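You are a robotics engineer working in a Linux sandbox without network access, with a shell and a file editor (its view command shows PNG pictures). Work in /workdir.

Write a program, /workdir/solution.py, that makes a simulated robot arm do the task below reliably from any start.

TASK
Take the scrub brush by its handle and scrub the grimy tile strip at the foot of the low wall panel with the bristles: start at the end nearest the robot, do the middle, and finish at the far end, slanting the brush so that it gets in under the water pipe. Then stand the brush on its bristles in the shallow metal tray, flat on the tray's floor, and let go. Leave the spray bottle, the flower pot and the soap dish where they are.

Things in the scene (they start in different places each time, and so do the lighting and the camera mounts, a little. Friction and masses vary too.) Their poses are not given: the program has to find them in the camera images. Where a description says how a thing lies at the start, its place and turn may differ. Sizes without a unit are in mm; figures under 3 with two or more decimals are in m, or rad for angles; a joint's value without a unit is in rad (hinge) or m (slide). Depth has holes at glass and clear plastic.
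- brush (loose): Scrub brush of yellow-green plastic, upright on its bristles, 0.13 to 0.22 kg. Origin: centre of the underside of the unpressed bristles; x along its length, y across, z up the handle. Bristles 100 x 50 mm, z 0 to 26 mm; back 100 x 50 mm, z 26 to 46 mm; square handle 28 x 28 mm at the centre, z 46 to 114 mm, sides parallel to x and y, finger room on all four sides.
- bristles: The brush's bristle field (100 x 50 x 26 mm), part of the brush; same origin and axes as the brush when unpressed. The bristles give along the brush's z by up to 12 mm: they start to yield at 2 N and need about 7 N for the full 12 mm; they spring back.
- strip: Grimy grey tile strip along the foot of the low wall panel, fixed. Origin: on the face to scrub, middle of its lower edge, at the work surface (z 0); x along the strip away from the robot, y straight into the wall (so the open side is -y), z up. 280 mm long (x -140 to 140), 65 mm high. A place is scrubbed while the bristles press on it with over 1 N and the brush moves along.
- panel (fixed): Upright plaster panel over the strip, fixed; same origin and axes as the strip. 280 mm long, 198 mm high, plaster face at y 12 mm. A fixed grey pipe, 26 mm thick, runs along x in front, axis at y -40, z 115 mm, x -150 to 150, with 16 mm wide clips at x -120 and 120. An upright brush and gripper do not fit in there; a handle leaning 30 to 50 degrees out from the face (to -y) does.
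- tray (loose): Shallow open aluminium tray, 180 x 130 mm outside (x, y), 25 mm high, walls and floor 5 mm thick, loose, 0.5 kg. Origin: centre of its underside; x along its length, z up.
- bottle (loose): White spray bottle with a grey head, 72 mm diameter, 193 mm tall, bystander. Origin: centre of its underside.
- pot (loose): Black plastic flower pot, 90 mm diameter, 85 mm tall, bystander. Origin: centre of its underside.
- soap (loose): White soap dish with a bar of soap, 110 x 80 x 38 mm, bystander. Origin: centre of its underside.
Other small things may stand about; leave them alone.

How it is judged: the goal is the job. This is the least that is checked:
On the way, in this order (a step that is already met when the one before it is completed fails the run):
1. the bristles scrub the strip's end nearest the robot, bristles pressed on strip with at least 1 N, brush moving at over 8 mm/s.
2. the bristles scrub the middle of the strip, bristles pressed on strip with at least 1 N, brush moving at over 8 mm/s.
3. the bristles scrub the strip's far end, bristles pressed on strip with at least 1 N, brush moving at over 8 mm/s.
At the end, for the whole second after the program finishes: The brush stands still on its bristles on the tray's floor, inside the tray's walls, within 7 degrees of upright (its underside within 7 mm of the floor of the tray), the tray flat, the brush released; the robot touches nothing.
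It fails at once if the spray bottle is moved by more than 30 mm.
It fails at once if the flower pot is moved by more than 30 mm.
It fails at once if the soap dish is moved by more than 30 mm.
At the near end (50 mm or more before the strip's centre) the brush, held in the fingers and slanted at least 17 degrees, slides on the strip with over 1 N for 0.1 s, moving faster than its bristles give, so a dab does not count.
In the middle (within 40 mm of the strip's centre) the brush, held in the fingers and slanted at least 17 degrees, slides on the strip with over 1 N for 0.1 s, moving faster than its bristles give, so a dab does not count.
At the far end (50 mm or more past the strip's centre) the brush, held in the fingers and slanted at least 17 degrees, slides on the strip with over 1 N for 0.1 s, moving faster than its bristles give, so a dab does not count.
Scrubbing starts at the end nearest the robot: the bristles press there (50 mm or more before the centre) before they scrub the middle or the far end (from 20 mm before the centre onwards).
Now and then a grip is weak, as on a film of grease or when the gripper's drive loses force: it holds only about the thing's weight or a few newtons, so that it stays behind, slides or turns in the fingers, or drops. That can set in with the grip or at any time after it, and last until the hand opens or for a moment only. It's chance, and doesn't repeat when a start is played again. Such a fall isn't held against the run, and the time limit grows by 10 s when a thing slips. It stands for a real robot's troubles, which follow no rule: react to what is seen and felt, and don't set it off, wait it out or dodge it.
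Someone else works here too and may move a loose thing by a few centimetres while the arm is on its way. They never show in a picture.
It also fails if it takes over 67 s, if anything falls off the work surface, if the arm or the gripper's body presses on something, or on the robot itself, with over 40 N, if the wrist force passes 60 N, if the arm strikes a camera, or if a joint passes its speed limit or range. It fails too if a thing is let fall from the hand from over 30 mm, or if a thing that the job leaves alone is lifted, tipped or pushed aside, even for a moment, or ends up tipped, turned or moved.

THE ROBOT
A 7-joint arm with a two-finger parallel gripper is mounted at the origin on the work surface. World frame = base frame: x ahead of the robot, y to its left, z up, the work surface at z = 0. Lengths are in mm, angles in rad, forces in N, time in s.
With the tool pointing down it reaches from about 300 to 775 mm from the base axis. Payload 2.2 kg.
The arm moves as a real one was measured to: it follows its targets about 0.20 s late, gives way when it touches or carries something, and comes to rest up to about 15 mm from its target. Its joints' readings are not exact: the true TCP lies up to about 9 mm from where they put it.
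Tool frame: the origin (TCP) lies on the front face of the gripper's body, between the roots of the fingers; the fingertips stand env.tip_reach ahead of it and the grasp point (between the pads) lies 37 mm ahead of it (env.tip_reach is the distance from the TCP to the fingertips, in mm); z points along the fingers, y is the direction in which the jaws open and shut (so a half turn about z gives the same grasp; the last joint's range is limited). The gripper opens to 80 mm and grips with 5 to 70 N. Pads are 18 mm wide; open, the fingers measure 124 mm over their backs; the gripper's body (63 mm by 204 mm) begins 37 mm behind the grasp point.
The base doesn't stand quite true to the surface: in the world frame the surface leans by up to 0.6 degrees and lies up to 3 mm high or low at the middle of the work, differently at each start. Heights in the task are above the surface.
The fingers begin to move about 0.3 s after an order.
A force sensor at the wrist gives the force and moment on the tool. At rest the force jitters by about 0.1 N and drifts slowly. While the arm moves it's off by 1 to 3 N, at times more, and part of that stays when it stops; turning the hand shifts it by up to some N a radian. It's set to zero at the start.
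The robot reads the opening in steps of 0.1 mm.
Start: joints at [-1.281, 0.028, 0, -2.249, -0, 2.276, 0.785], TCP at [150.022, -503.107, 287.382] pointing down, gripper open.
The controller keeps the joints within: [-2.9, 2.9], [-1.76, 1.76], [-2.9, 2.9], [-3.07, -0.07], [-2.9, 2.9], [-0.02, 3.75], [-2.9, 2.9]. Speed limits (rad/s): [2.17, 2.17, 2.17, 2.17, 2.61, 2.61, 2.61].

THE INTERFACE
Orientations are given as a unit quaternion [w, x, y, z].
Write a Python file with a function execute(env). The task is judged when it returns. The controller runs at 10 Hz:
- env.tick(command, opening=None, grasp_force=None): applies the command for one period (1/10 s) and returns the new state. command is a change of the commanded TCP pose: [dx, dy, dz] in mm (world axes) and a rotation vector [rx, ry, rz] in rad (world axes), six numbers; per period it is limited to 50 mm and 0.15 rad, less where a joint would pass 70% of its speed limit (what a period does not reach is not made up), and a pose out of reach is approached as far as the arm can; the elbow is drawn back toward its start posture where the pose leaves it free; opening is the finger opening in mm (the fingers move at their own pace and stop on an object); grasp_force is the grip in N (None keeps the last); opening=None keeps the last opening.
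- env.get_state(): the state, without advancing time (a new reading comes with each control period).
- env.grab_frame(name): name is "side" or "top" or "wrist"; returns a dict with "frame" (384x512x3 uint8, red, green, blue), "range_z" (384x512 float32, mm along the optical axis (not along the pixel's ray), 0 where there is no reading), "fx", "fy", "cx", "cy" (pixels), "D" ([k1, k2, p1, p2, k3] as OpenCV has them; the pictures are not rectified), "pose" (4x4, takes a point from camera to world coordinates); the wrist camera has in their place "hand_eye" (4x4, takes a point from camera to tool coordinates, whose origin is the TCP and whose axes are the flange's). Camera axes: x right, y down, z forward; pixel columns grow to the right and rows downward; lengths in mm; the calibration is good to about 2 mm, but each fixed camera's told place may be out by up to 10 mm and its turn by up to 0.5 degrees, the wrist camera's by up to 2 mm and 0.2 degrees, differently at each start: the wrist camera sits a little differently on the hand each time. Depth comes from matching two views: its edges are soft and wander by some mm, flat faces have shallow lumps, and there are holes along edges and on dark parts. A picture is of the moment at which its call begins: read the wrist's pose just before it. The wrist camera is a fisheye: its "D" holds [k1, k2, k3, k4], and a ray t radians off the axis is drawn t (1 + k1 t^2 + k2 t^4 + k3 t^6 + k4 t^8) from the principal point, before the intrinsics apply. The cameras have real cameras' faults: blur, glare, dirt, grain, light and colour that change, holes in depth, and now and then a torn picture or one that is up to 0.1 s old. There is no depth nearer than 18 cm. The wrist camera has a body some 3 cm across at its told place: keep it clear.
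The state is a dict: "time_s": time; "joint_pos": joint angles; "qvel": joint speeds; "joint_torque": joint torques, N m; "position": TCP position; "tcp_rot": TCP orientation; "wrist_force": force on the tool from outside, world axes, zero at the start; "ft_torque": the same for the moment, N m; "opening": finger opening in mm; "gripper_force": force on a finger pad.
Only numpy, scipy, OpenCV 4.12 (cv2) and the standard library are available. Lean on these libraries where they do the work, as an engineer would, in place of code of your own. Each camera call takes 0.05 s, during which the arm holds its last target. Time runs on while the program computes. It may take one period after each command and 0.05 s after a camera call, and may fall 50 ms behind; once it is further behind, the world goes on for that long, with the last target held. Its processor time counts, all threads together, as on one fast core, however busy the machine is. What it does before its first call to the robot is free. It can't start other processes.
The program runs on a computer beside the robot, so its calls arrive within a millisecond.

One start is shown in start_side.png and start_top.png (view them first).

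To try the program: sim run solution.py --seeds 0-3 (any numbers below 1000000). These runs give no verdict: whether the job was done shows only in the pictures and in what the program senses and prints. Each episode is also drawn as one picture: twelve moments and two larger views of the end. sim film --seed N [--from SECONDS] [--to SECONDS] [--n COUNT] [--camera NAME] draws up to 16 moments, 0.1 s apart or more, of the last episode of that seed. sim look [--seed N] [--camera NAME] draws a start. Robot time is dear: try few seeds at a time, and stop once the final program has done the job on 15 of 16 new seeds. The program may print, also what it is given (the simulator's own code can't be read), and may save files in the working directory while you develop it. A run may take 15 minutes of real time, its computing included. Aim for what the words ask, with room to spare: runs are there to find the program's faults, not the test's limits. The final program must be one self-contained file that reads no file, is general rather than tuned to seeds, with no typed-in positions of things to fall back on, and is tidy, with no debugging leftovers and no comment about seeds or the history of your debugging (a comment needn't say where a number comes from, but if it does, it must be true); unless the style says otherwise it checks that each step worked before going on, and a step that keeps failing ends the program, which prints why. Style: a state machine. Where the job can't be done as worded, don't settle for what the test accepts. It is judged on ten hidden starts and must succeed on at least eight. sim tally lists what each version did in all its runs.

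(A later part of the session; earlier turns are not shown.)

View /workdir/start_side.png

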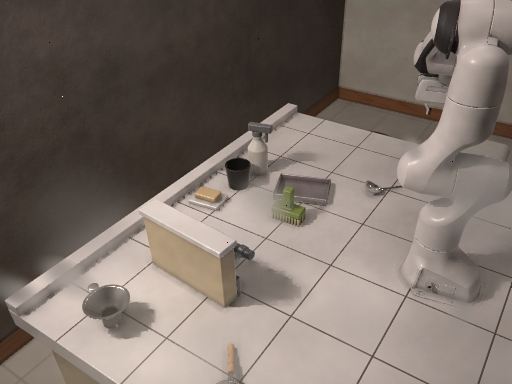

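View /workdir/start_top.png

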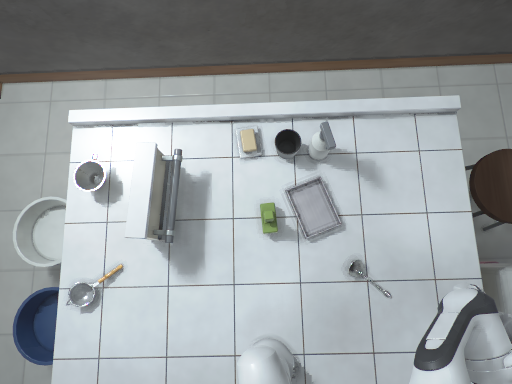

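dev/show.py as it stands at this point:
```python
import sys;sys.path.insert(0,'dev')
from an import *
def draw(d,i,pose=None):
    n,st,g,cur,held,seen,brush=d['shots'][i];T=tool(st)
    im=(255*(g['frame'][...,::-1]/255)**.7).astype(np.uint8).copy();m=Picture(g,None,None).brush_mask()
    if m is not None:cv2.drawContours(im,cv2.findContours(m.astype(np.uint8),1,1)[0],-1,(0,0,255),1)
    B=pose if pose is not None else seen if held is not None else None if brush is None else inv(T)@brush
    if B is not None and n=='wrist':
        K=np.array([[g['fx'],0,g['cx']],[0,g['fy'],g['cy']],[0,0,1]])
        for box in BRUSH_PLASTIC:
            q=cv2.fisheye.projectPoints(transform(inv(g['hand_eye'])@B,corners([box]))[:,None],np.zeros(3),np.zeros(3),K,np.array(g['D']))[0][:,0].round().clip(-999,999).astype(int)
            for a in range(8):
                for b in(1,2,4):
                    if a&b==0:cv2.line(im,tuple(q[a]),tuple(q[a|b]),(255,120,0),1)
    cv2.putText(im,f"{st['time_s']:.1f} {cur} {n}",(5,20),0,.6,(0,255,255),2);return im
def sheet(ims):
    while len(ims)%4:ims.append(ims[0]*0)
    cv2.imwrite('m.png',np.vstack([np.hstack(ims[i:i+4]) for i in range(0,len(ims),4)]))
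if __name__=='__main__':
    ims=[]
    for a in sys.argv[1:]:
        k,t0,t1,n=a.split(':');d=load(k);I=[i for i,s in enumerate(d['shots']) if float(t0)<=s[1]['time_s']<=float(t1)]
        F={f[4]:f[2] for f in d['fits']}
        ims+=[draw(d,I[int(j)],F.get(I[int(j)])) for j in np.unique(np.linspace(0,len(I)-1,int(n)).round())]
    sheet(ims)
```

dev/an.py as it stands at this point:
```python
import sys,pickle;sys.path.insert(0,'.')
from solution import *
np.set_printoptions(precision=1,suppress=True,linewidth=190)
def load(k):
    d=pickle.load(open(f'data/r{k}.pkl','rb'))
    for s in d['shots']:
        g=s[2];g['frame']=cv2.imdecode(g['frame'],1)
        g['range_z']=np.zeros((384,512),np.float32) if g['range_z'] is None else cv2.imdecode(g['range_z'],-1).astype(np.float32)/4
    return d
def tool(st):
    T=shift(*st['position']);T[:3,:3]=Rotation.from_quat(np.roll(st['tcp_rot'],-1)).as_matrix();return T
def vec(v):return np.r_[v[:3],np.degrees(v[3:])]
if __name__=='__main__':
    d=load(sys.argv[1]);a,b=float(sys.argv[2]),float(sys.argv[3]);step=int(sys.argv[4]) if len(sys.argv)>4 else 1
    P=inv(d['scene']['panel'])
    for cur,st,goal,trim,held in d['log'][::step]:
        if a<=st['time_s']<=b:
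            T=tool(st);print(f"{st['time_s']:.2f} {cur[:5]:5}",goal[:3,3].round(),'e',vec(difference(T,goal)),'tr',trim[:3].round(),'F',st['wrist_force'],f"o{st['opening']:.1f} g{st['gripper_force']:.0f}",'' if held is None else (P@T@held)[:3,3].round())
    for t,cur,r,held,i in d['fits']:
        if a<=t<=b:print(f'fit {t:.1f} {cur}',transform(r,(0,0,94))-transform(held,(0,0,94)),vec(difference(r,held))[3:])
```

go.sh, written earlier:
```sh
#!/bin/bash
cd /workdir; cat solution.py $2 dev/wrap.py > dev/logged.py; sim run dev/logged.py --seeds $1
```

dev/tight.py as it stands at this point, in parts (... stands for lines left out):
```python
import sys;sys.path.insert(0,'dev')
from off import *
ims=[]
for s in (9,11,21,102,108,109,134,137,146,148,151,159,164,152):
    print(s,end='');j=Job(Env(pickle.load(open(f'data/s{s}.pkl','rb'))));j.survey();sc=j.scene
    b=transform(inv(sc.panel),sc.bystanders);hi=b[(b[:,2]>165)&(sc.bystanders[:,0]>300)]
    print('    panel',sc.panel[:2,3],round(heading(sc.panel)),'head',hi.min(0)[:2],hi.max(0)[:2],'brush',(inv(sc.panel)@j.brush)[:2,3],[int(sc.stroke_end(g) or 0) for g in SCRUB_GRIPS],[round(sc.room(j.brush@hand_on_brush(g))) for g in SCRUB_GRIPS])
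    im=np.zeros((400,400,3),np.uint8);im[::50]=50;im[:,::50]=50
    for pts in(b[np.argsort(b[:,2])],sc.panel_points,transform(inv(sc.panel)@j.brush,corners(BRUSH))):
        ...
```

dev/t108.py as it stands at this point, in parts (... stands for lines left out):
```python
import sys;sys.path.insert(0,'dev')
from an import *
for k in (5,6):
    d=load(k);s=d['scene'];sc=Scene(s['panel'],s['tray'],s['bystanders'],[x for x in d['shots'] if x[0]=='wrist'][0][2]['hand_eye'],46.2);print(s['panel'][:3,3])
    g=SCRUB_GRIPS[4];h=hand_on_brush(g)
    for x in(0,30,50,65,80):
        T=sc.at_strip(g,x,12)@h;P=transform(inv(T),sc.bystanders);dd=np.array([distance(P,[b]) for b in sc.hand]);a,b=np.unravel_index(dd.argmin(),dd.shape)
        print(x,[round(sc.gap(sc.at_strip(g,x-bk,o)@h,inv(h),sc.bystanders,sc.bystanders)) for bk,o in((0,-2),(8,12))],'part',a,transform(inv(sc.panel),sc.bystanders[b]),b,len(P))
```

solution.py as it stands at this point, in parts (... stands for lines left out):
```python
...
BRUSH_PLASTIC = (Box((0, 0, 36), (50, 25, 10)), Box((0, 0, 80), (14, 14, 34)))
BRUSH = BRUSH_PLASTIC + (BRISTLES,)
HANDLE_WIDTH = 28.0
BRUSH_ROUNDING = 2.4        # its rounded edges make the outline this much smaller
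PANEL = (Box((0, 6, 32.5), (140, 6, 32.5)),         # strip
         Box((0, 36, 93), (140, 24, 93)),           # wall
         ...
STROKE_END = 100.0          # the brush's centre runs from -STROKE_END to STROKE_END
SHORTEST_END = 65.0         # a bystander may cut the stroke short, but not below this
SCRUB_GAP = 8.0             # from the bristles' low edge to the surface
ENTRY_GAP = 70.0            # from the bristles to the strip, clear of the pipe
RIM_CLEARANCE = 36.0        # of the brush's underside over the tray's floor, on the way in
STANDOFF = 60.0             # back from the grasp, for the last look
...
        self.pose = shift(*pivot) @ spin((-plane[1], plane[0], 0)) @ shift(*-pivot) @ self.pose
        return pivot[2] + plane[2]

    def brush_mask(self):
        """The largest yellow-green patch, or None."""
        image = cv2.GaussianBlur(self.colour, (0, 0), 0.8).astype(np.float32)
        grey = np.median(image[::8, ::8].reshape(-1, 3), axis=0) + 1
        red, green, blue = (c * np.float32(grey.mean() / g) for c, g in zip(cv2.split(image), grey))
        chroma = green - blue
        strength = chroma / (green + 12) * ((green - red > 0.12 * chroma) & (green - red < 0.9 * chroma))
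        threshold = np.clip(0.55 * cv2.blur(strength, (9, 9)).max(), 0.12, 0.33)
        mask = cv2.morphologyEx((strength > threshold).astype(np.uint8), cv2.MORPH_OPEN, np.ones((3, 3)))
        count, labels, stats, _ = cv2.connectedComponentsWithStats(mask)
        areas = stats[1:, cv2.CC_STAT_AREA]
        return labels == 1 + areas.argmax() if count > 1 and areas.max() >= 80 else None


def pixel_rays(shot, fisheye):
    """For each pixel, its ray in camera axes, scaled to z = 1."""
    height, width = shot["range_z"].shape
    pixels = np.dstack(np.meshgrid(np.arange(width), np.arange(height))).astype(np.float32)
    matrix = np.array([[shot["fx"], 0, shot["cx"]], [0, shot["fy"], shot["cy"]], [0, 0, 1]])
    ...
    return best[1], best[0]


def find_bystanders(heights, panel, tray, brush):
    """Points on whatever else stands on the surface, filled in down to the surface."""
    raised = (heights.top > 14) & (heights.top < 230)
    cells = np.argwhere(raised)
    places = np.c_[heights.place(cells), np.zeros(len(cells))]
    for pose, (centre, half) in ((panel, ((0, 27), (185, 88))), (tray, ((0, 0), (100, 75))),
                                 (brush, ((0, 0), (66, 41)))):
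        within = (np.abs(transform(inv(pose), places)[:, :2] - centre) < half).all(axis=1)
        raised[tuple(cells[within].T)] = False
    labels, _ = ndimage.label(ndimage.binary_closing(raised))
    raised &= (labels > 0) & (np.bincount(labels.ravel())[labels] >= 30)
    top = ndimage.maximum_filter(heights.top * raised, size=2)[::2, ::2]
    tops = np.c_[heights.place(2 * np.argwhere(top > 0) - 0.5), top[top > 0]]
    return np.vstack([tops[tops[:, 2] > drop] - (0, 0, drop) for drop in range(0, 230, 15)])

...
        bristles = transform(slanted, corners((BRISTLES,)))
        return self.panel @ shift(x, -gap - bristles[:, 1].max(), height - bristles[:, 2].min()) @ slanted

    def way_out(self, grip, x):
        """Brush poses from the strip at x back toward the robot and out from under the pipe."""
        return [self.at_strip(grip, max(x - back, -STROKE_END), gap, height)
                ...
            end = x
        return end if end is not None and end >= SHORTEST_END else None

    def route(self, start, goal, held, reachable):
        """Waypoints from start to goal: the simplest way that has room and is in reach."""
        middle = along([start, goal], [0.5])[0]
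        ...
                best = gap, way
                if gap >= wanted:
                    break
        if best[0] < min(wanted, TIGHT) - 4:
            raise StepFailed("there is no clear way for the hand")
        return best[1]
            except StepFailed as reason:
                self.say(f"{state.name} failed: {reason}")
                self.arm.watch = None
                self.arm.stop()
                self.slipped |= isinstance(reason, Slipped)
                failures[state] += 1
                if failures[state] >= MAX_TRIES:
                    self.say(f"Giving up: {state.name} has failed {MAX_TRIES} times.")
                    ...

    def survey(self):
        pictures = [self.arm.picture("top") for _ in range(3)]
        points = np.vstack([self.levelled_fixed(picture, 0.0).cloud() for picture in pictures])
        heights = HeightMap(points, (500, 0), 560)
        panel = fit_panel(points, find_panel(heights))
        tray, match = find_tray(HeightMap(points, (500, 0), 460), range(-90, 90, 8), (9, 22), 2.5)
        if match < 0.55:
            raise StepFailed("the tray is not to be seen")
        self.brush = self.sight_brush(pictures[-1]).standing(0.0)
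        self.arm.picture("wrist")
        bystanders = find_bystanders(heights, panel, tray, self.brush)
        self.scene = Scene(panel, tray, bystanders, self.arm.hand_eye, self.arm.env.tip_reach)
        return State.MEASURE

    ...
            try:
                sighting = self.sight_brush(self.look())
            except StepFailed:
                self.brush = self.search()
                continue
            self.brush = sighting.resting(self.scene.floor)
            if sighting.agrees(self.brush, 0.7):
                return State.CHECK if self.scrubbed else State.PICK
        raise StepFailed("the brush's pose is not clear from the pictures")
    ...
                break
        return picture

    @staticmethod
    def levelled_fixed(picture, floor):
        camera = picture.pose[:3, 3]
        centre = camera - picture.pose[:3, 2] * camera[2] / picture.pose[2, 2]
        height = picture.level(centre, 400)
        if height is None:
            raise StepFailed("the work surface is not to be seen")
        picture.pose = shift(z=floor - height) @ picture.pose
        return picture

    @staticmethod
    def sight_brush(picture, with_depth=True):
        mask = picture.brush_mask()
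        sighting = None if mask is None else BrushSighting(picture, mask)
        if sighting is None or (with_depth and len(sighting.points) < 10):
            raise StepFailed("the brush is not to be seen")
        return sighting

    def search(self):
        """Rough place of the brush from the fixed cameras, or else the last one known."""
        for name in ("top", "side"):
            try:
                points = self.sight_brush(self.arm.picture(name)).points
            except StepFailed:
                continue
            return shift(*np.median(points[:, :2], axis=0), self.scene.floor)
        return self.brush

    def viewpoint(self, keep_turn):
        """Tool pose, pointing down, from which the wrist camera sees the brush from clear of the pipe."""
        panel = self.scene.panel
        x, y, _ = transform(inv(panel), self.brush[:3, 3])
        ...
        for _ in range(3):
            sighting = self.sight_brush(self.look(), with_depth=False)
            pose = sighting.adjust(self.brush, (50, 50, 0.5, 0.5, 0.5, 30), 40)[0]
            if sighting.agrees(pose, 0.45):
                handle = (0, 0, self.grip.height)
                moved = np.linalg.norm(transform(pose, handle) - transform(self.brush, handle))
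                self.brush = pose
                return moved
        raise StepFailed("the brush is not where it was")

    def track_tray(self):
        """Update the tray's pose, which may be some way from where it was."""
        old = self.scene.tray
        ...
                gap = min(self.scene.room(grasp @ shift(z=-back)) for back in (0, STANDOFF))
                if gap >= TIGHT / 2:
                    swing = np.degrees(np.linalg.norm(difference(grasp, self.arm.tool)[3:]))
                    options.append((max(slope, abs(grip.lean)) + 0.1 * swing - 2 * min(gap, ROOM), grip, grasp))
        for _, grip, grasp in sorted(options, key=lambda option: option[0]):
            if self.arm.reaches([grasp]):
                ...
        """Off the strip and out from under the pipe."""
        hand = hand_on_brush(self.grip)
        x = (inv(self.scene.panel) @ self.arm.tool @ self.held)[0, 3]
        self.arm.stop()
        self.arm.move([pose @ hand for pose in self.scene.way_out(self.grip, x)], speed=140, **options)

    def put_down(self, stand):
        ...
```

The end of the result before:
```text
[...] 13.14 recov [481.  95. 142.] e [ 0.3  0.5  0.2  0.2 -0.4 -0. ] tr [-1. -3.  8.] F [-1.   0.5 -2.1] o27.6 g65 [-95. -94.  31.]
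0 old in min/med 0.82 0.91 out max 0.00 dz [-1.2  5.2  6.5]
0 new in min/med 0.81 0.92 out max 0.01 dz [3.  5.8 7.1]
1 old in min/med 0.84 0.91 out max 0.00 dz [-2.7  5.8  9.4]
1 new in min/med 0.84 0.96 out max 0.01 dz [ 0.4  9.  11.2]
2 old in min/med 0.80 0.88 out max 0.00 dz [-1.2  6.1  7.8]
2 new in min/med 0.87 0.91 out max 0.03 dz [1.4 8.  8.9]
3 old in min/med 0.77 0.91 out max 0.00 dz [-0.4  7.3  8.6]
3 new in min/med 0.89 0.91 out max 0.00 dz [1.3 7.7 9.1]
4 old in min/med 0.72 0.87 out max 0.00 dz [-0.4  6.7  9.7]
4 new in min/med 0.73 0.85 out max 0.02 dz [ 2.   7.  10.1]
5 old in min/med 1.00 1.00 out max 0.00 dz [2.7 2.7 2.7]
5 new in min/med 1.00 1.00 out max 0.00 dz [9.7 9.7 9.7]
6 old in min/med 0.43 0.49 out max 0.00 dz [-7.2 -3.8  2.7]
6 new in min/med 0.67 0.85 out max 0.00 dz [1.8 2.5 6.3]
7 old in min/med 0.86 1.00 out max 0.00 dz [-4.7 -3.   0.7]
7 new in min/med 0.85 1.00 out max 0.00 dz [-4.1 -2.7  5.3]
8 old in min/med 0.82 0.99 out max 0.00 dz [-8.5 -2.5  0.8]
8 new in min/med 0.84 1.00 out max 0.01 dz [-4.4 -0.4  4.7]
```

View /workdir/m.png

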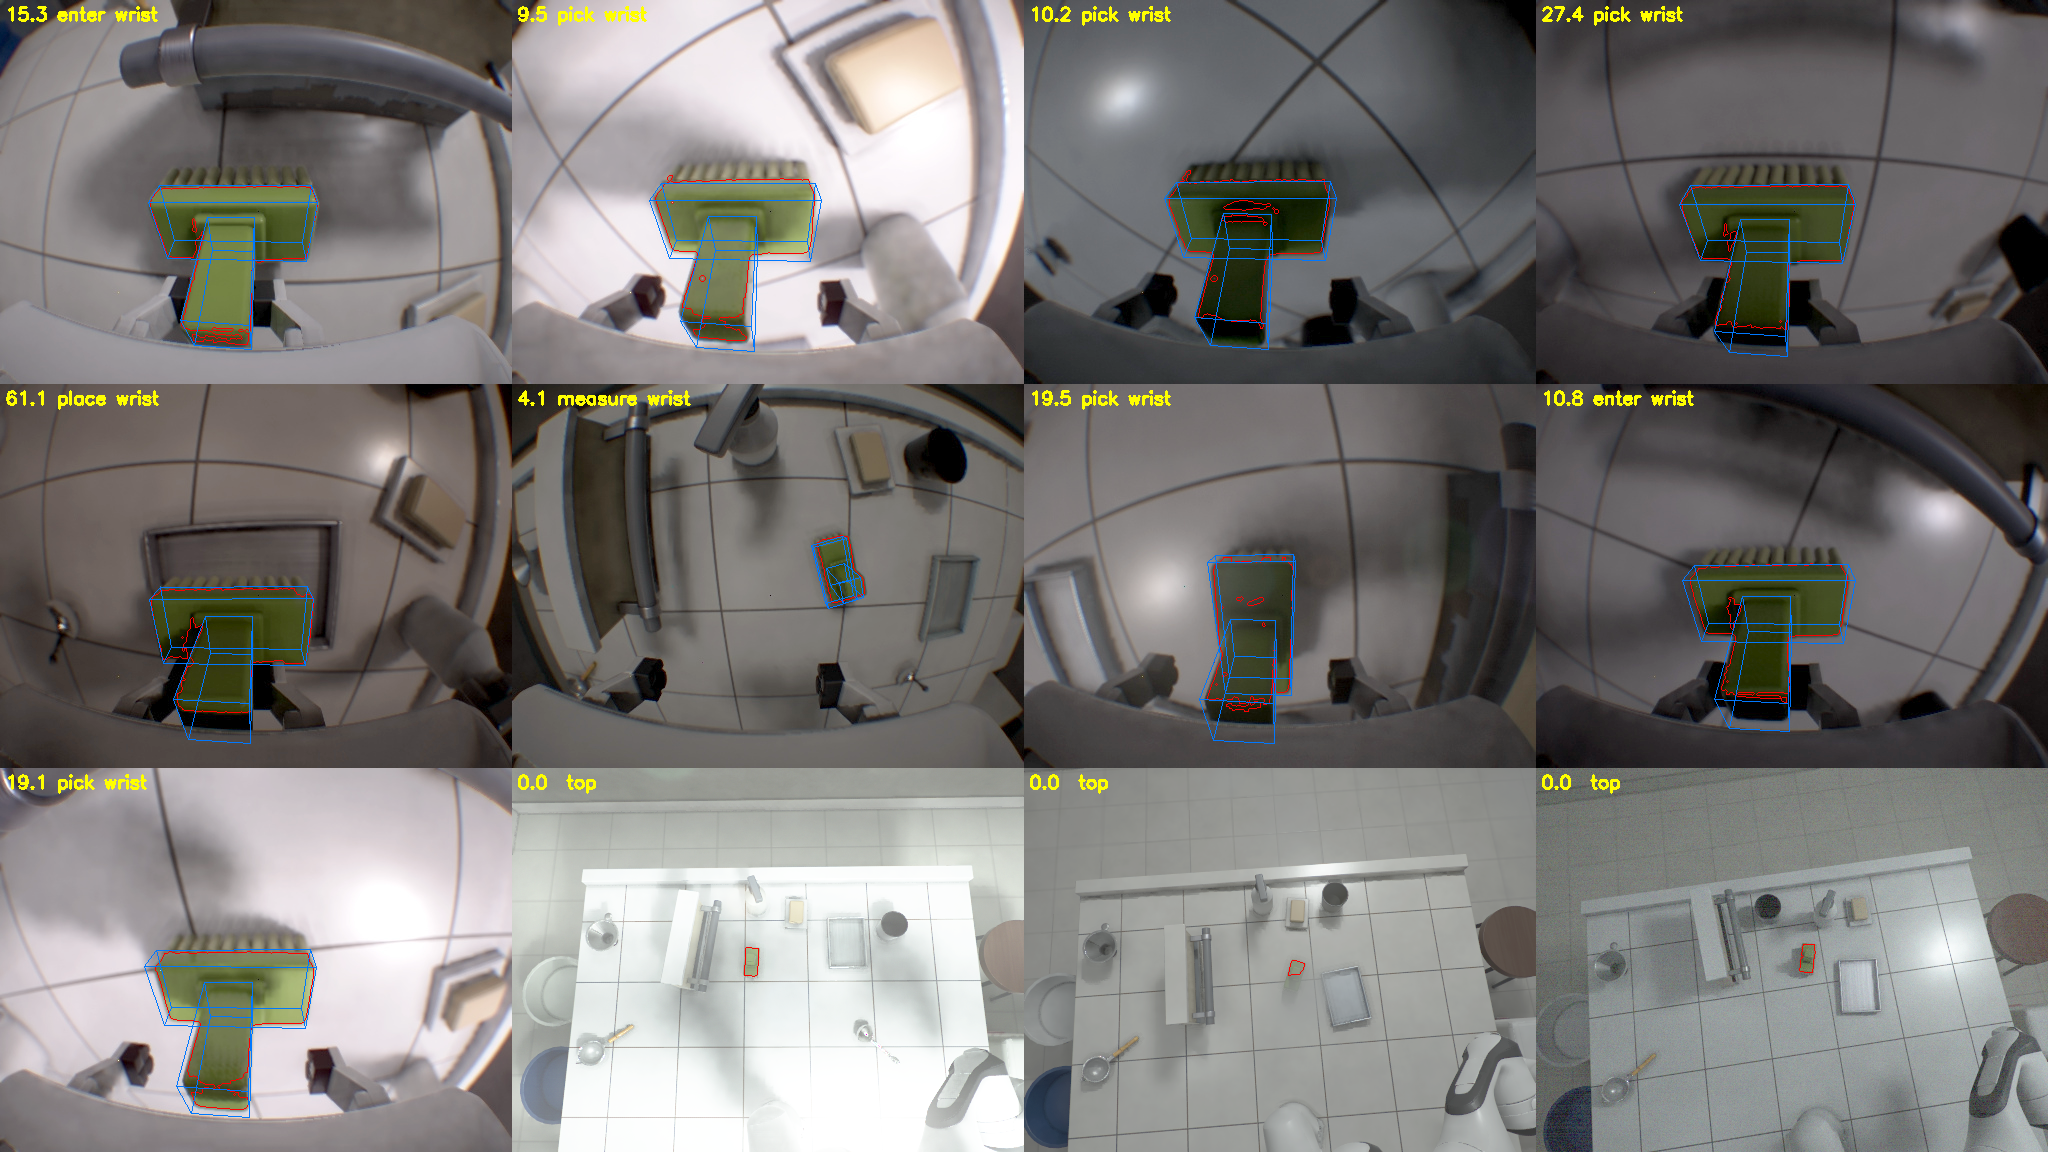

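```bash
cd /workdir; python3 - <<'E'
exec(open('dev/ed.py').read())
between('    def brush_mask(self)','def pixel_rays','''    def brush_mask(self):
        """The strongest yellow-green patch, or None. Glare and shade weaken the colour
        from place to place, so each pixel is weighed against the greenest near it."""
        image = cv2.GaussianBlur(self.colour, (0, 0), 1.0).astype(np.float32)
        grey = np.median(image[::8, ::8].reshape(-1, 3), axis=0) + 1
        red, green, blue = (c * np.float32(grey.mean() / g) for c, g in zip(cv2.split(image), grey))
        chroma = green - blue
        strength = chroma / (green + 12) * ((green - red > 0.15 * chroma) & (green - red < 0.9 * chroma))
        threshold = np.clip(0.5 * cv2.dilate(cv2.blur(strength, (3, 3)), np.ones((9, 9))), 0.09, 0.33)
        mask = cv2.morphologyEx((strength > threshold).astype(np.uint8), cv2.MORPH_OPEN, np.ones((3, 3)))
        labels = cv2.connectedComponents(mask)[1]
        weights = np.bincount(labels[labels > 0], strength[labels > 0] ** 2, minlength=2)
        patch = labels == max(weights.argmax(), 1)
        return patch if patch.sum() >= 80 else None


''')
rep("BRUSH_ROUNDING = 2.4","BRUSH_ROUNDING = 2.1")
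between('def find_bystanders','    labels, _ = ndimage.label(ndimage.binary_closing(raised))','''def find_bystanders(heights, panel, tray, brush):
    """Points on whatever else stands on the surface, filled in down to the surface.
    brush is any point on the brush."""
    raised = (heights.top > 14) & (heights.top < 230)
    places = heights.place(np.moveaxis(np.indices(raised.shape), 0, -1))
    for pose, centre, half in ((panel, (0, 27), (185, 88)), (tray, (0, 0), (100, 75))):
        local = (places - pose[:2, 3]) @ pose[:2, :2]
        raised &= (np.abs(local - centre) > half).any(axis=-1)
    labels, _ = ndimage.label(ndimage.binary_closing(raised & (heights.top > 32), iterations=2))
    from_brush = np.linalg.norm(places - brush[:2], axis=-1)
    on_brush = np.isin(labels, labels[(from_brush < 20) & (labels > 0)]) & (from_brush < 90)
    raised &= ~ndimage.binary_dilation(on_brush | (from_brush < 25), iterations=4)
''')
rep('''        self.brush = self.sight_brush(pictures[-1]).standing(0.0)
        self.arm.picture("wrist")
        bystanders = find_bystanders(heights, panel, tray, self.brush)
''','''        self.brush = self.search()
        self.arm.picture("wrist")
        bystanders = find_bystanders(heights, panel, tray, self.brush[:3, 3])
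''')
rep("self.levelled_fixed(picture, 0.0).cloud()","self.levelled(picture).cloud()")
between('''    @staticmethod
    def levelled_fixed''','''    @staticmethod
    def sight_brush''','''    @staticmethod
    def levelled(picture):
        """A fixed camera's picture, with the surface level and at height zero."""
        camera = picture.pose[:3, 3]
        centre = camera - picture.pose[:3, 2] * camera[2] / picture.pose[2, 2]
        height = picture.level(centre, 400)
        if height is None:
            raise StepFailed("the work surface is not to be seen")
        picture.pose = shift(z=-height) @ picture.pose
        return picture

''')
between('    def search(self)','    def viewpoint','''    def search(self):
        """Rough place of the brush from a fixed camera, or else the last one known."""
        for name in ("top", "side"):
            try:
                return shift(*np.median(self.sight_brush(self.arm.picture(name)).points[:, :2], axis=0))
            except StepFailed:
                continue
        if self.brush is None:
            raise StepFailed("the brush is not to be seen")
        return self.brush

''')
between('    def way_out(self','    def route(','''    def passes(self, grip, brush_poses):
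        """The least clearance from the bystanders at these poses of the held brush."""
        hand = hand_on_brush(grip)
        return min(self.gap(pose @ hand, inv(hand), self.bystanders, self.bystanders) for pose in brush_poses)

    def way_out(self, grip, x, gap):
        """Brush poses that leave the strip at x for the given gap, go back toward the
        robot as far as the bystanders require, and come out from under the pipe."""
        ways = [[self.at_strip(grip, max(x - back, -STROKE_END), out, height)
                 for back, out, height in ((3, gap, SCRUB_GAP), (run, gap + 3, SCRUB_GAP + 2),
                                           (run + 50, ENTRY_GAP, SCRUB_GAP + 14))]
                for run in (40, 80, 120, 160, 200)]
        return max(ways, key=lambda way: min(self.passes(grip, sampled(way[1:], 12)), ROOM))

    def stroke_end(self, grip):
        """How far along the strip the bystanders let the brush go in this grip; None if not far enough."""
        if self.passes(grip, [self.at_strip(grip, -STROKE_END, ENTRY_GAP)]) < TIGHT:
            return None
        end = None
        for x in np.r_[-STROKE_END:40:25, 40:STROKE_END + 1:5]:
            gap = self.passes(grip, [self.at_strip(grip, x, -2), self.at_strip(grip, x - 3, BACK_OFF - 2)])
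            if gap < np.interp(x, (SHORTEST_END, SHORTEST_END + 25), (TIGHT / 2, ROOM)):
                break
            end = x
        return end if end is not None and end >= SHORTEST_END else None

''')
rep("ENTRY_GAP = 70.0 ","BACK_OFF = 8.0              # from pressing on the strip to just free of it\nENTRY_GAP = 70.0 ")
rep('''        self.arm.stop()
        self.arm.move([pose @ hand for pose in self.scene.way_out(self.grip, x)], speed=140, **options)
''','''        way = self.scene.way_out(self.grip, x, max(self.strip_gap(self.arm.tool), -4) + BACK_OFF)
        self.arm.stop()
        self.arm.move([way[0] @ hand], speed=60, **options)
        self.arm.move([pose @ hand for pose in way[1:]], speed=130, **options)
''')
rep("        if best[0] < min(wanted, TIGHT) - 4:","        if best[0] < min(wanted, TIGHT) - 4 or self.room(goal, held) < 0:")
rep('''            if sighting.agrees(pose, 0.45):
                handle''','''            if sighting.agrees(pose, 0.5):
                handle''')
rep('''                self.brush = pose
                return moved
''','''                self.brush = pose
                return moved
            if sighting.agrees(self.brush, 0.25):
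                return 0.0
''')
rep("+ 0.1 * swing","+ 0.2 * swing")
save()
E
sed -i 's/,\[round(sc.room(j.brush@hand_on_brush(g))) for g in SCRUB_GRIPS\])/,"near brush",np.linalg.norm(sc.bystanders[:,:2]-j.brush[:2,3],axis=1).min().round())/; s/for s in (9,11,21/for s in (7,11,21/' dev/tight.py
export OMP_NUM_THREADS=1 OPENBLAS_NUM_THREADS=1; python3 dev/tight.py | grep panel | cut -c1-170
cat > dev/outside.py <<'E'
import sys;sys.path.insert(0,'dev')
from show import *
for k in sys.argv[1:]:
    d=load(k);rays=pixel_rays([s[2] for s in d['shots'] if s[0]=='wrist'][0],True);o=[]
    for n,st,g,cur,held,seen,brush in d['shots']:
        if held is None or (inv(d['scene']['panel'])@tool(st)@held)[1,3]<-70:continue
        p=Picture(g,g['hand_eye'],rays);m=p.brush_mask();o.append(np.mean(BrushSighting(p,m).outline_error(seen)>4)*100)
    print(k,np.array(o).round().astype(int))
E
python3 dev/outside.py 0 2 3 4 7 8; dev/go.sh 102,108,164,146
```

```text
    panel [588.1 271.8] -5 head [ 123.9 -374.5] [ 211.  -328.9] brush [ -61.3 -165. ] [100, 100, 100, 80, 100] near brush 182.0
    panel [559.4 253.4] -8 head [ 141.4 -195.4] [ 219.5 -138.1] brush [ -36.4 -175.7] [0, 0, 70, 0, 100] near brush 178.0
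    panel [620.6 198.4] -7 head [ 133.8 -443.8] [ 223.1 -399.1] brush [ -28.3 -139.9] [0, 0, 0, 0, 0] near brush 94.0
    panel [621.4 205.3] -3 head [  72.  -192.9] [ 158.6 -142.1] brush [ -25.2 -177.9] [0, 0, 0, 0, 75] near brush 97.0
    panel [644.8 211.4] -2 head [  53.5 -190.4] [ 135.5 -143.8] brush [-104.6 -307.3] [0, 0, 0, 0, 0] near brush 138.0
    panel [472.5 308.8] -3 head [ 146.2 -166.3] [ 225.7 -114.7] brush [ -45.8 -356.6] [0, 0, 0, 0, 70] near brush 220.0
    panel [639.7 191.2] 5 head [ -30.8 -363. ] [  46.9 -302.5] brush [-131.1 -241.9] [95, 95, 95, 0, 100] near brush 122.0
    panel [595.6 181.4] 3 head [  84.5 -251.8] [ 172.8 -220.3] brush [-143.4 -190.2] [100, 0, 100, 0, 100] near brush 194.0
    panel [639.4 263.5] -3 head [  31.6 -242. ] [ 113.2 -197.3] brush [ -42.7 -348.4] [65, 0, 100, 0, 100] near brush 97.0
    panel [638.5 184.7] 4 head [  28.2 -156.8] [ 117.1 -119.9] brush [-159.  -190.3] [0, 0, 0, 0, 0] near brush 160.0
    panel [604.3 247.7] 3 head [  44.7 -219.2] [ 118.3 -172.5] brush [ -58.7 -324.4] [0, 0, 70, 0, 100] near brush 122.0
    panel [505.4 182.3] -4 head [ 193.8 -125.7] [290.7 -94.9] brush [ -45.8 -185.6] [75, 75, 75, 100, 90] near brush 203.0
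    panel [478.6 209. ] -5 head [ 206.6 -295.3] [ 293.6 -252. ] brush [ -16.8 -118.8] [100, 100, 100, 100, 100] near brush 250.0
    panel [468.  271.1] 1 head [ 204.5 -242.4] [ 292.8 -210.6] brush [   4.3 -315.5] [100, 100, 100, 100, 100] near brush 157.0
0 [3 2 2 3 3 6 4 7 8 4 7 7 7 7 8 5 7 4 5 3]
2 [5 2 3 7 7 4 5 8 7 7 7 4 7 6 5 2 4 2]
3 [ 2  0  2  6  7  5  9 13 12 11 10 12 11  6  5  6  5  4]
4 [ 1  0  0  0  1  0  4 11 14 18 17 18 14 14 11  7  1]
7 [2 0 0 0 0 0 0 0 0 0 0 0 0 0 0 0 0]
8 [ 3  0  0  0  0  0  0  0  0  0  0  0  0  0  0  0 11]
seed 102: ran (43.07 s, 0.82 s of it while the program computed)
  peaks (forces smoothed over 0.04 s; joint_speed as a share of its limit): {'wrist_N': 6.87, 'joint_speed': 0.59}; upsets: ['brush was moved 26 mm at 4.8 s']
  printed:
      0.0 s  SURVEY
      0.7 s  MEASURE
      4.1 s  LOCATE
      4.1 s  PICK
      9.6 s  SET_DOWN
     13.3 s  PICK
     19.3 s  ENTER
     25.5 s  SCRUB
     30.3 s  the brush's centre went from -99 to 73 mm, pressing with 5.9 N
     30.3 s  LEAVE
     32.5 s  PLACE
     39.6 s  LOCATE
     41.5 s  CHECK
     41.5 s  Done: the strip is scrubbed and the brush stands in the tray.
    saved 12 Grip(turn=90, lean=-25, height=101, slant=40, roll=10) [(4, 75)]
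    brush in tray [-0.6 -4.9  5.1] 1 0.0
seed 108: ran (5.51 s, 0.51 s of it while the program computed)
  peaks (forces smoothed over 0.04 s; joint_speed as a share of its limit): {'wrist_N': 0.92, 'joint_speed': 0.27}
  printed:
      0.0 s  SURVEY
      0.7 s  MEASURE
      4.1 s  Giving up: the brush cannot reach the strip's far end without touching what stands there.
    saved 9 None []
    brush in tray [ 46.1 285.2  -2.5] 2 0.0
seed 164: ran (33.5 s, 0.7 s of it while the program computed)
  peaks (forces smoothed over 0.04 s; joint_speed as a share of its limit): {'wrist_N': 7.37, 'joint_speed': 0.7}
  printed:
      0.0 s  SURVEY
      0.7 s  MEASURE
      3.7 s  LOCATE
      3.9 s  PICK
      9.2 s  ENTER
     15.5 s  SCRUB
     21.0 s  the brush's centre went from -99 to 98 mm, pressing with 6.3 N
     21.0 s  LEAVE
     22.8 s  PLACE
     31.1 s  LOCATE
     31.9 s  CHECK
     32.0 s  Done: the strip is scrubbed and the brush stands in the tray.
    saved 10 Grip(turn=90, lean=-14, height=94, slant=43, roll=0) [(0, 100), (1, 100), (2, 100), (3, 100), (4, 100)]
    brush in tray [-0.7 -7.1  5.6] 0 0.0
seed 146: ran (36.11 s, 0.81 s of it while the program computed)
  peaks (forces smoothed over 0.04 s; joint_speed as a share of its limit): {'wrist_N': 6.33, 'joint_speed': 0.49}
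  printed:
      0.0 s  SURVEY
      0.6 s  MEASURE
      4.2 s  LOCATE
      4.5 s  PICK
     10.7 s  ENTER
     17.0 s  SCRUB
     22.5 s  the brush's centre went from -101 to 99 mm, pressing with 5.8 N
     22.5 s  LEAVE
     25.2 s  PLACE
     32.8 s  LOCATE
     34.6 s  CHECK
     34.6 s  Done: the strip is scrubbed and the brush stands in the tray.
    saved 11 Grip(turn=90, lean=-21, height=97, slant=41, roll=0) [(0, 65), (2, 100), (4, 100)]
    brush in tray [ 3.7 -4.4  5.3] -1 0.0
seed 102 drawn, picture: /workdir/pics/film_37_102.png
seed 108 drawn, picture: /workdir/pics/film_37_108.png
seed 146 drawn, picture: /workdir/pics/film_37_146.png
seed 164 drawn, picture: /workdir/pics/film_37_164.png
4 run
```

View /workdir/pics/film_37_102.png

```bash
cd /workdir; export OMP_NUM_THREADS=1 OPENBLAS_NUM_THREADS=1; python3 dev/outside.py 10 11 12; python3 dev/an.py 12 21 33 4 | cut -c1-160; sed -i 's/for k in (5,6)/for k in (9,12)/; s/((0,-2),(8,12))/((0,-2),(3,6))/' dev/t108.py; python3 dev/t108.py; python3 dev/an.py 10 22.5 32 4 | grep -v fit | cut -c1-160
```

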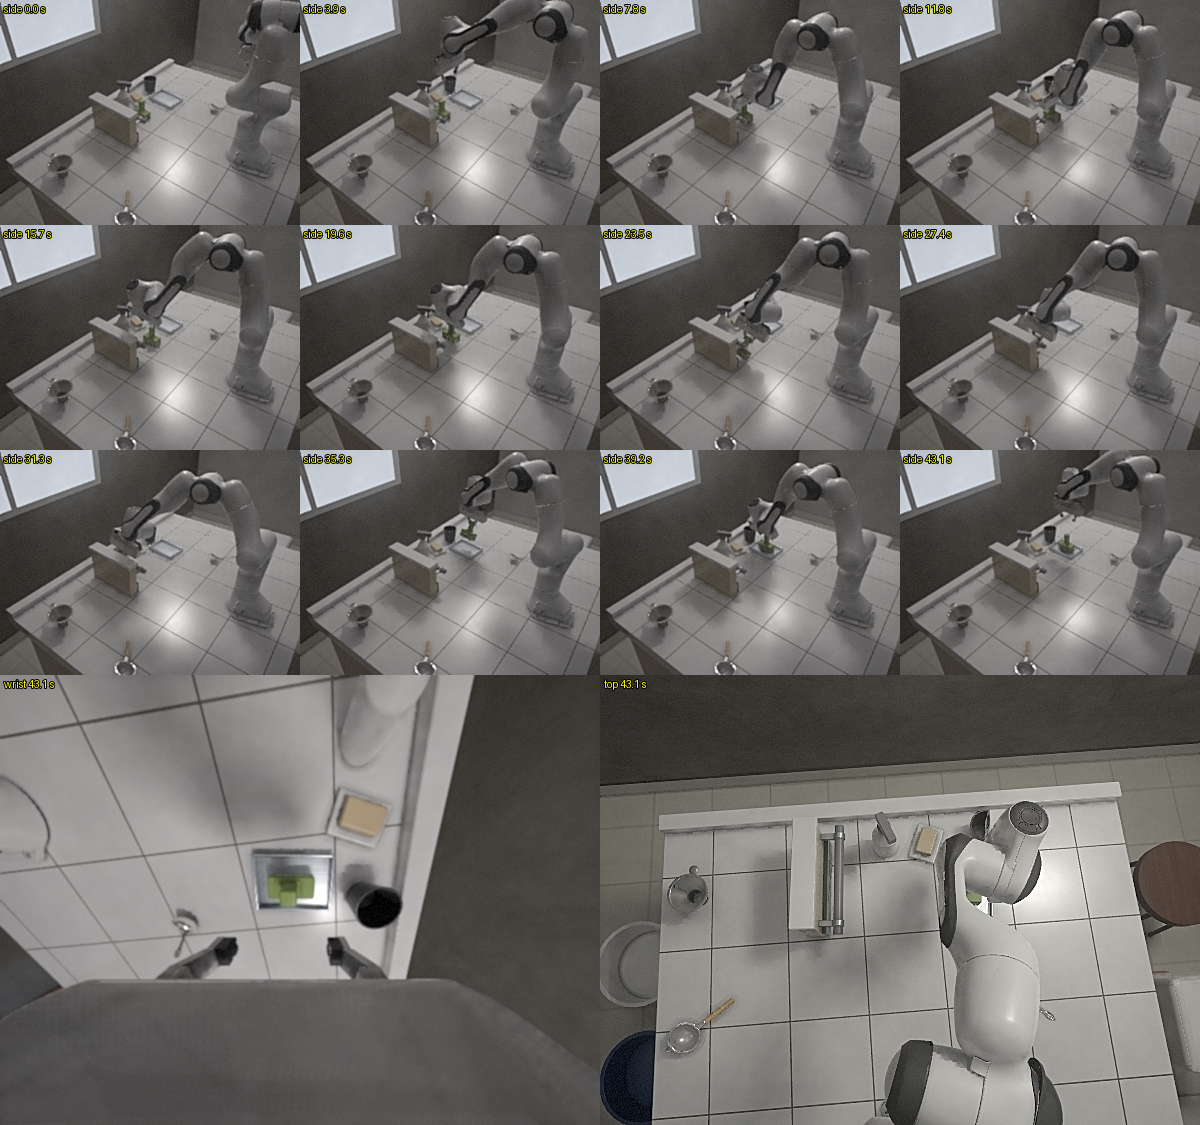

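```text
10 [0 0 0 0 0 0 0 0 0 0 0 0 0 0 0 0 0 0]
11 [0 0 0 0 0 0 0 0 0 0 0 0 0 0 0 0 0 0 0]
12 [0 0 0 0 0 0 3 1 0 5 0 0 0 0 0 0 4 0]
21.43 enter [485.  36. 136.] e [-0.8 -0.2  8.4 -1.1  0.2  0.1] tr [-3. -1. 10.] F [ 0.1  0.2 -2.2] o27.6 g65 [-101.  -91.   38.]
21.88 enter [485.  36. 122.] e [-5.  -0.9 11.9 -0.5 -0.1  0.1] tr [-2. -1. 10.] F [ 0.   0.1 -1.8] o27.6 g65 [-105.  -91.   28.]
22.28 enter [479.  36. 131.] e [-0.1  0.  -1.5  0.  -0.2  0. ] tr [ 0. -1.  8.] F [-0.4 -0.1  1.6] o27.6 g65 [-105.  -90.   24.]
22.73 enter [486.  55. 141.] e [ -2.5 -12.7  -1.9  -0.3  -1.1   0.1] tr [-0. -1.  7.] F [ 0.4 -1.  -1.7] o27.6 g65 [-100.  -84.   34.]
23.18 enter [488.  88. 139.] e [-4.9 -6.8  2.9  0.3 -0.3  0.4] tr [ 1. -3.  8.] F [ 0.6  0.4 -1.7] o27.6 g65 [-105.  -44.   37.]
23.63 enter [488.  93. 139.] e [-2.9 -5.8  4.9  0.  -0.2  0. ] tr [ 5. -2.  4.] F [-0.3  0.1 -2. ] o27.6 g65 [-102.  -38.   38.]
24.08 enter [488.  93. 139.] e [-0.6 -1.   0.8  0.1  0.3  0. ] tr [7. 3. 0.] F [-0.1 -0.  -2.1] o27.6 g65 [-101.  -33.   34.]
24.48 enter [488.  98. 139.] e [ 0.5 -2.4 -0.7  0.1  0.4  0.1] tr [7. 3. 0.] F [ 0.3 -0.4 -1.7] o27.6 g65 [-100.  -29.   33.]
24.93 enter [489. 108. 139.] e [ 0.2 -2.3 -0.3 -0.   0.2  0. ] tr [7. 3. 1.] F [-0.3  0.3 -1.7] o27.6 g65 [-100.  -19.   33.]
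25.38 enter [489. 118. 139.] e [ 0.2 -6.3 -0.4 -0.2 -0.  -0. ] tr [7. 3. 1.] F [-1.1 -2.8 -1.8] o27.6 g65 [-99. -14.  33.]
25.83 scrub [490. 124. 139.] e [ -0.1 -10.3  -1.3  -0.4  -0.1  -0.2] tr [6. 3. 2.] F [-0.4 -4.2 -1.7] o27.6 g65 [-99. -12.  32.]
26.28 scrub [503. 125. 139.] e [ -5.9 -10.8  -0.1  -0.5  -0.5  -0.1] tr [6. 3. 2.] F [-1.7 -4.6 -2.1] o27.6 g65 [-90. -12.  33.]
26.68 scrub [522. 125. 139.] e [ -7.9 -11.8  -0.2  -0.4  -0.8  -0.1] tr [5. 3. 2.] F [-1.5 -4.8 -2. ] o27.6 g65 [-73. -12.  33.]
27.13 scrub [540. 124. 139.] e [ -8.1 -12.7  -0.5  -0.1  -0.3  -0.1] tr [5. 3. 2.] F [-2.  -5.7 -2.3] o27.6 g65 [-56. -12.  33.]
27.58 scrub [559. 124. 139.] e [ -8.  -13.4  -0.4   0.   -0.1  -0. ] tr [5. 3. 3.] F [-0.9 -6.2 -2.3] o27.6 g65 [-38. -12.  33.]
28.03 scrub [577. 123. 139.] e [ -7.4 -13.8  -0.2   0.1   0.   -0. ] tr [5. 3. 3.] F [-1.3 -5.6 -2.3] o27.6 g65 [-19. -12.  33.]
28.48 scrub [596. 122. 139.] e [ -6.6 -14.2  -0.1   0.1   0.   -0. ] tr [6. 3. 3.] F [-1.5 -6.2 -1.6] o27.6 g65 [  0. -12.  33.]
28.88 scrub [614. 121. 139.] e [ -8.6 -14.2  -0.1   0.1   0.1   0. ] tr [5. 3. 3.] F [-1.4 -6.9 -2.5] o27.6 g65 [ 16. -12.  33.]
29.33 scrub [632. 119. 139.] e [ -8.5 -14.2  -0.1   0.1   0.1   0. ] tr [5. 3. 3.] F [-1.8 -6.  -2.6] o27.6 g65 [ 35. -13.  33.]
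29.78 scrub [651. 118. 139.] e [ -8.1 -14.4  -0.2   0.1   0.1   0. ] tr [6. 3. 3.] F [-1.  -6.6 -2.1] o27.6 g65 [ 54. -13.  33.]
30.23 scrub [664. 117. 139.] e [ -3.8 -14.7  -0.4   0.1   0.    0. ] tr [6. 3. 3.] F [-1.1 -6.3 -2.5] o27.6 g65 [ 72. -13.  33.]
30.73 leave [660.  98. 139.] e [ 3.4 -0.8 -1.7 -0.  -0.  -0.5] tr [6. 3. 3.] F [-0.2  0.1 -2.1] o27.6 g65 [ 76. -19.  32.]
31.13 leave [651.  93. 141.] e [11.6  4.9 -3.4  0.2  0.  -0.5] tr [4. 4. 5.] F [ 0.6 -0.  -1.5] o27.6 g65 [ 75. -18.  32.]
31.58 leave [603.  93. 142.] e [27.5  5.2 -7.6  0.2  1.1 -0. ] tr [2. 2. 7.] F [ 0.6  0.5 -1.8] o27.6 g65 [ 40. -19.  29.]
32.03 leave [553.  63. 149.] e [20.2 14.6 -6.   0.4  1.   0.2] tr [1. 1. 8.] F [-0.4  0.5 -2.4] o27.6 g65 [-16. -42.  37.]
32.48 leave [529.  35. 154.] e [ 9.2  3.6 -1.1  0.3  0.7  0.1] tr [-2.  4.  9.] F [-0.2  0.4 -1.9] o27.6 g65 [-49. -84.  48.]
32.93 place [531.   8. 159.] e [ 0.5 15.5 -0.6  0.6 -0.9 -0.3] tr [-3.  4.  9.] F [-0.6  0.7 -1.7] o27.6 g65 [ -51. -101.   52.]
fit 21.0 enter [2.2 1.2 1.7] [-0.5 -2.7  0. ]
fit 21.2 enter [1.9 1.1 2.1] [-0.5 -2.6  0.2]
fit 21.7 enter [2.2 1.2 2.1] [-0.5 -2.9  0.1]
fit 22.3 enter [1.8 1.2 1.5] [-0.5 -2.1  0. ]
fit 22.8 enter [1.9 1.1 2. ] [-0.6 -2.4  0.1]
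fit 32.8 place [0.7 0.7 3.1] [-0.7 -1.6  0.3]
[643.6 208.    2.5]
0 [17, 10] part 0 [  60.7 -144.6  192.1] 185 5456
30 [16, 9] part 0 [  60.7 -144.6  192.1] 185 5456
50 [14, 8] part 0 [  60.7 -144.6  192.1] 185 5456
65 [9, 2] part 1 [  52.7 -144.9  188.7] 161 5456
80 [7, -1] part 1 [  60.7 -144.6  192.1] 185 5456
[612.9 192.8  -4.3]
0 [40, 40] part 0 [  88.4 -169.4  189.9] 156 5511
30 [31, 25] part 0 [ 111.5 -152.1  177.7] 229 5511
50 [27, 20] part 0 [ 119.5 -151.6  183.1] 255 5511
65 [22, 16] part 0 [ 143.  -142.3  170. ] 322 5511
80 [21, 13] part 0 [ 143.  -142.3  170. ] 322 5511
22.50 leave [494.  61. 135.] e [16.7  9.2 -6.6 -0.2  1.6  0.3] tr [-4.  1.  6.] F [-0.5 -0.9 -1.4] o27.6 g65 [ 39. -56.  26.]
22.90 place [474.  41. 140.] e [ 8.9  6.5 -2.3 -0.4  0.7  0.1] tr [-7.  3.  8.] F [-1.2  0.2 -2.2] o27.6 g65 [ 15. -82.  34.]
23.35 place [469.   8. 145.] e [ 5.  20.5 -1.8  1.  -0.4 -1.2] tr [-9.  2.  8.] F [-0.4  1.6 -1.7] o27.6 g65 [  11. -103.   39.]
23.80 place [458. -82. 159.] e [ 6.9 26.4 -4.3  1.8 -0.9 -2.2] tr [-9.  3.  8.] F [-0.4  1.8 -0.4] o27.6 g65 [   8. -196.   44.]
24.25 place [ 442. -202.  177.] e [-1.7 28.7 -3.7  2.  -1.2 -2.5] tr [-9.  6.  7.] F [-1.2 -0.5 -2. ] o27.6 g65 [  -8. -331.   54.]
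24.70 place [ 427. -317.  195.] e [-5.8 28.   6.3  1.7 -2.1 -2.2] tr [-7.  8.  6.] F [-1.3 -0.6 -1.2] o27.6 g65 [ -15. -464.   76.]
25.10 place [ 417. -394.  207.] e [-2.7 33.9  2.6  2.  -1.8 -1.8] tr [-4.  8.  3.] F [-0.2 -0.1 -1.5] o27.6 g65 [ -17. -547.   81.]
25.55 place [ 414. -413.  209.] e [ 0.2 15.9 -0.9  1.1 -0.7 -0.7] tr [-1. -1.  0.] F [-0.8  0.4 -2. ] o27.6 g65 [ -15. -588.   79.]
26.00 place [ 414. -413.  209.] e [ 1.7  2.2 -1.8  0.1  0.2 -0. ] tr [ -2. -11.   2.] F [-1.   0.8 -2. ] o27.6 g65 [ -14. -604.   78.]
26.50 place [ 414. -410.  208.] e [ 1.7 -5.1  1.   0.5  0.4  0. ] tr [ -3. -11.   3.] F [-0.1  0.6 -1.3] o27.6 g65 [ -15. -609.   79.]
26.95 place [ 400. -365.  180.] e [ 10.6 -21.7  -5.    2.3   1.8   0.7] tr [-5. -9.  4.] F [-0.3  1.5 -2.9] o27.6 g65 [ -18. -599.   43.]
27.35 place [ 396. -353.  173.] e [ 3.8 -6.9 -0.4  1.8  1.1  0.2] tr [-10.  -4.  14.] F [-0.5  0.7 -1.8] o27.6 g65 [ -27. -581.   41.]
27.80 place [ 396. -353.  173.] e [-2.7 -1.4  6.2  0.3  0.  -0.3] tr [-10.   1.   9.] F [-0.1 -0.1 -2.1] o27.6 g65 [ -31. -579.   48.]
28.25 place [ 396. -353.  173.] e [-2.7  3.4  3.4 -0.1 -0.2 -0.1] tr [-8. -0.  6.] F [-0.3  0.3 -1.7] o27.6 g65 [ -31. -575.   45.]
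28.65 place [ 396. -353.  159.] e [-2.6  4.1 10.1 -0.1 -0.2  0. ] tr [-6. -3.  6.] F [-0.7  0.7 -1.5] o27.6 g65 [ -31. -575.   38.]
29.05 place [ 396. -353.  145.] e [-3.7  4.8  8.9  0.1 -0.1  0. ] tr [-4. -6.  6.] F [-0.6  0.8 -1.2] o27.6 g65 [ -32. -574.   23.]
29.45 place [ 396. -353.  131.] e [-3.1  2.1  9.7  0.1 -0.1 -0. ] tr [-1. -9.  6.] F [-1.1  0.9 -1.4] o27.6 g65 [ -31. -576.   10.]
29.85 place [ 395. -353.  136.] e [ 1.8 -1.7 -0.7 -0.2 -0.1  0. ] tr [-1. -8.  6.] F [-0.7  1.1  1.2] o27.6 g65 
30.25 place [ 395. -353.  136.] e [ 3.6 -3.1  2.3 -0.5 -0.4  0.1] tr [-4. -5.  5.] F [0.1 0.6 0.2] o53.3 g0 
30.65 place [ 393. -349.  154.] e [  6.2  -6.8 -11.2  -0.5  -0.5   0.1] tr [-6. -3.  3.] F [-0.4  0.5 -0.1] o79.9 g0 
31.05 place [ 390. -340.  192.] e [ 7.2 -8.3 -9.4 -0.5 -0.3 -0.2] tr [-9. -1.  3.] F [0.1 0.8 0.3] o80.0 g0 
31.45 locat [ 396. -355.  231.] e [ -7.3  11.3 -22.6  -3.3   0.   -0.8] tr [-11.   1.   2.] F [-1.   1.2 -2. ] o80.0 g0 
31.85 locat [ 402. -371.  268.] e [-5.9  3.2  1.  -2.4 -0.1 -0.3] tr [-7.  0. -1.] F [-0.2 -0.7  2.2] o80.0 g0
```

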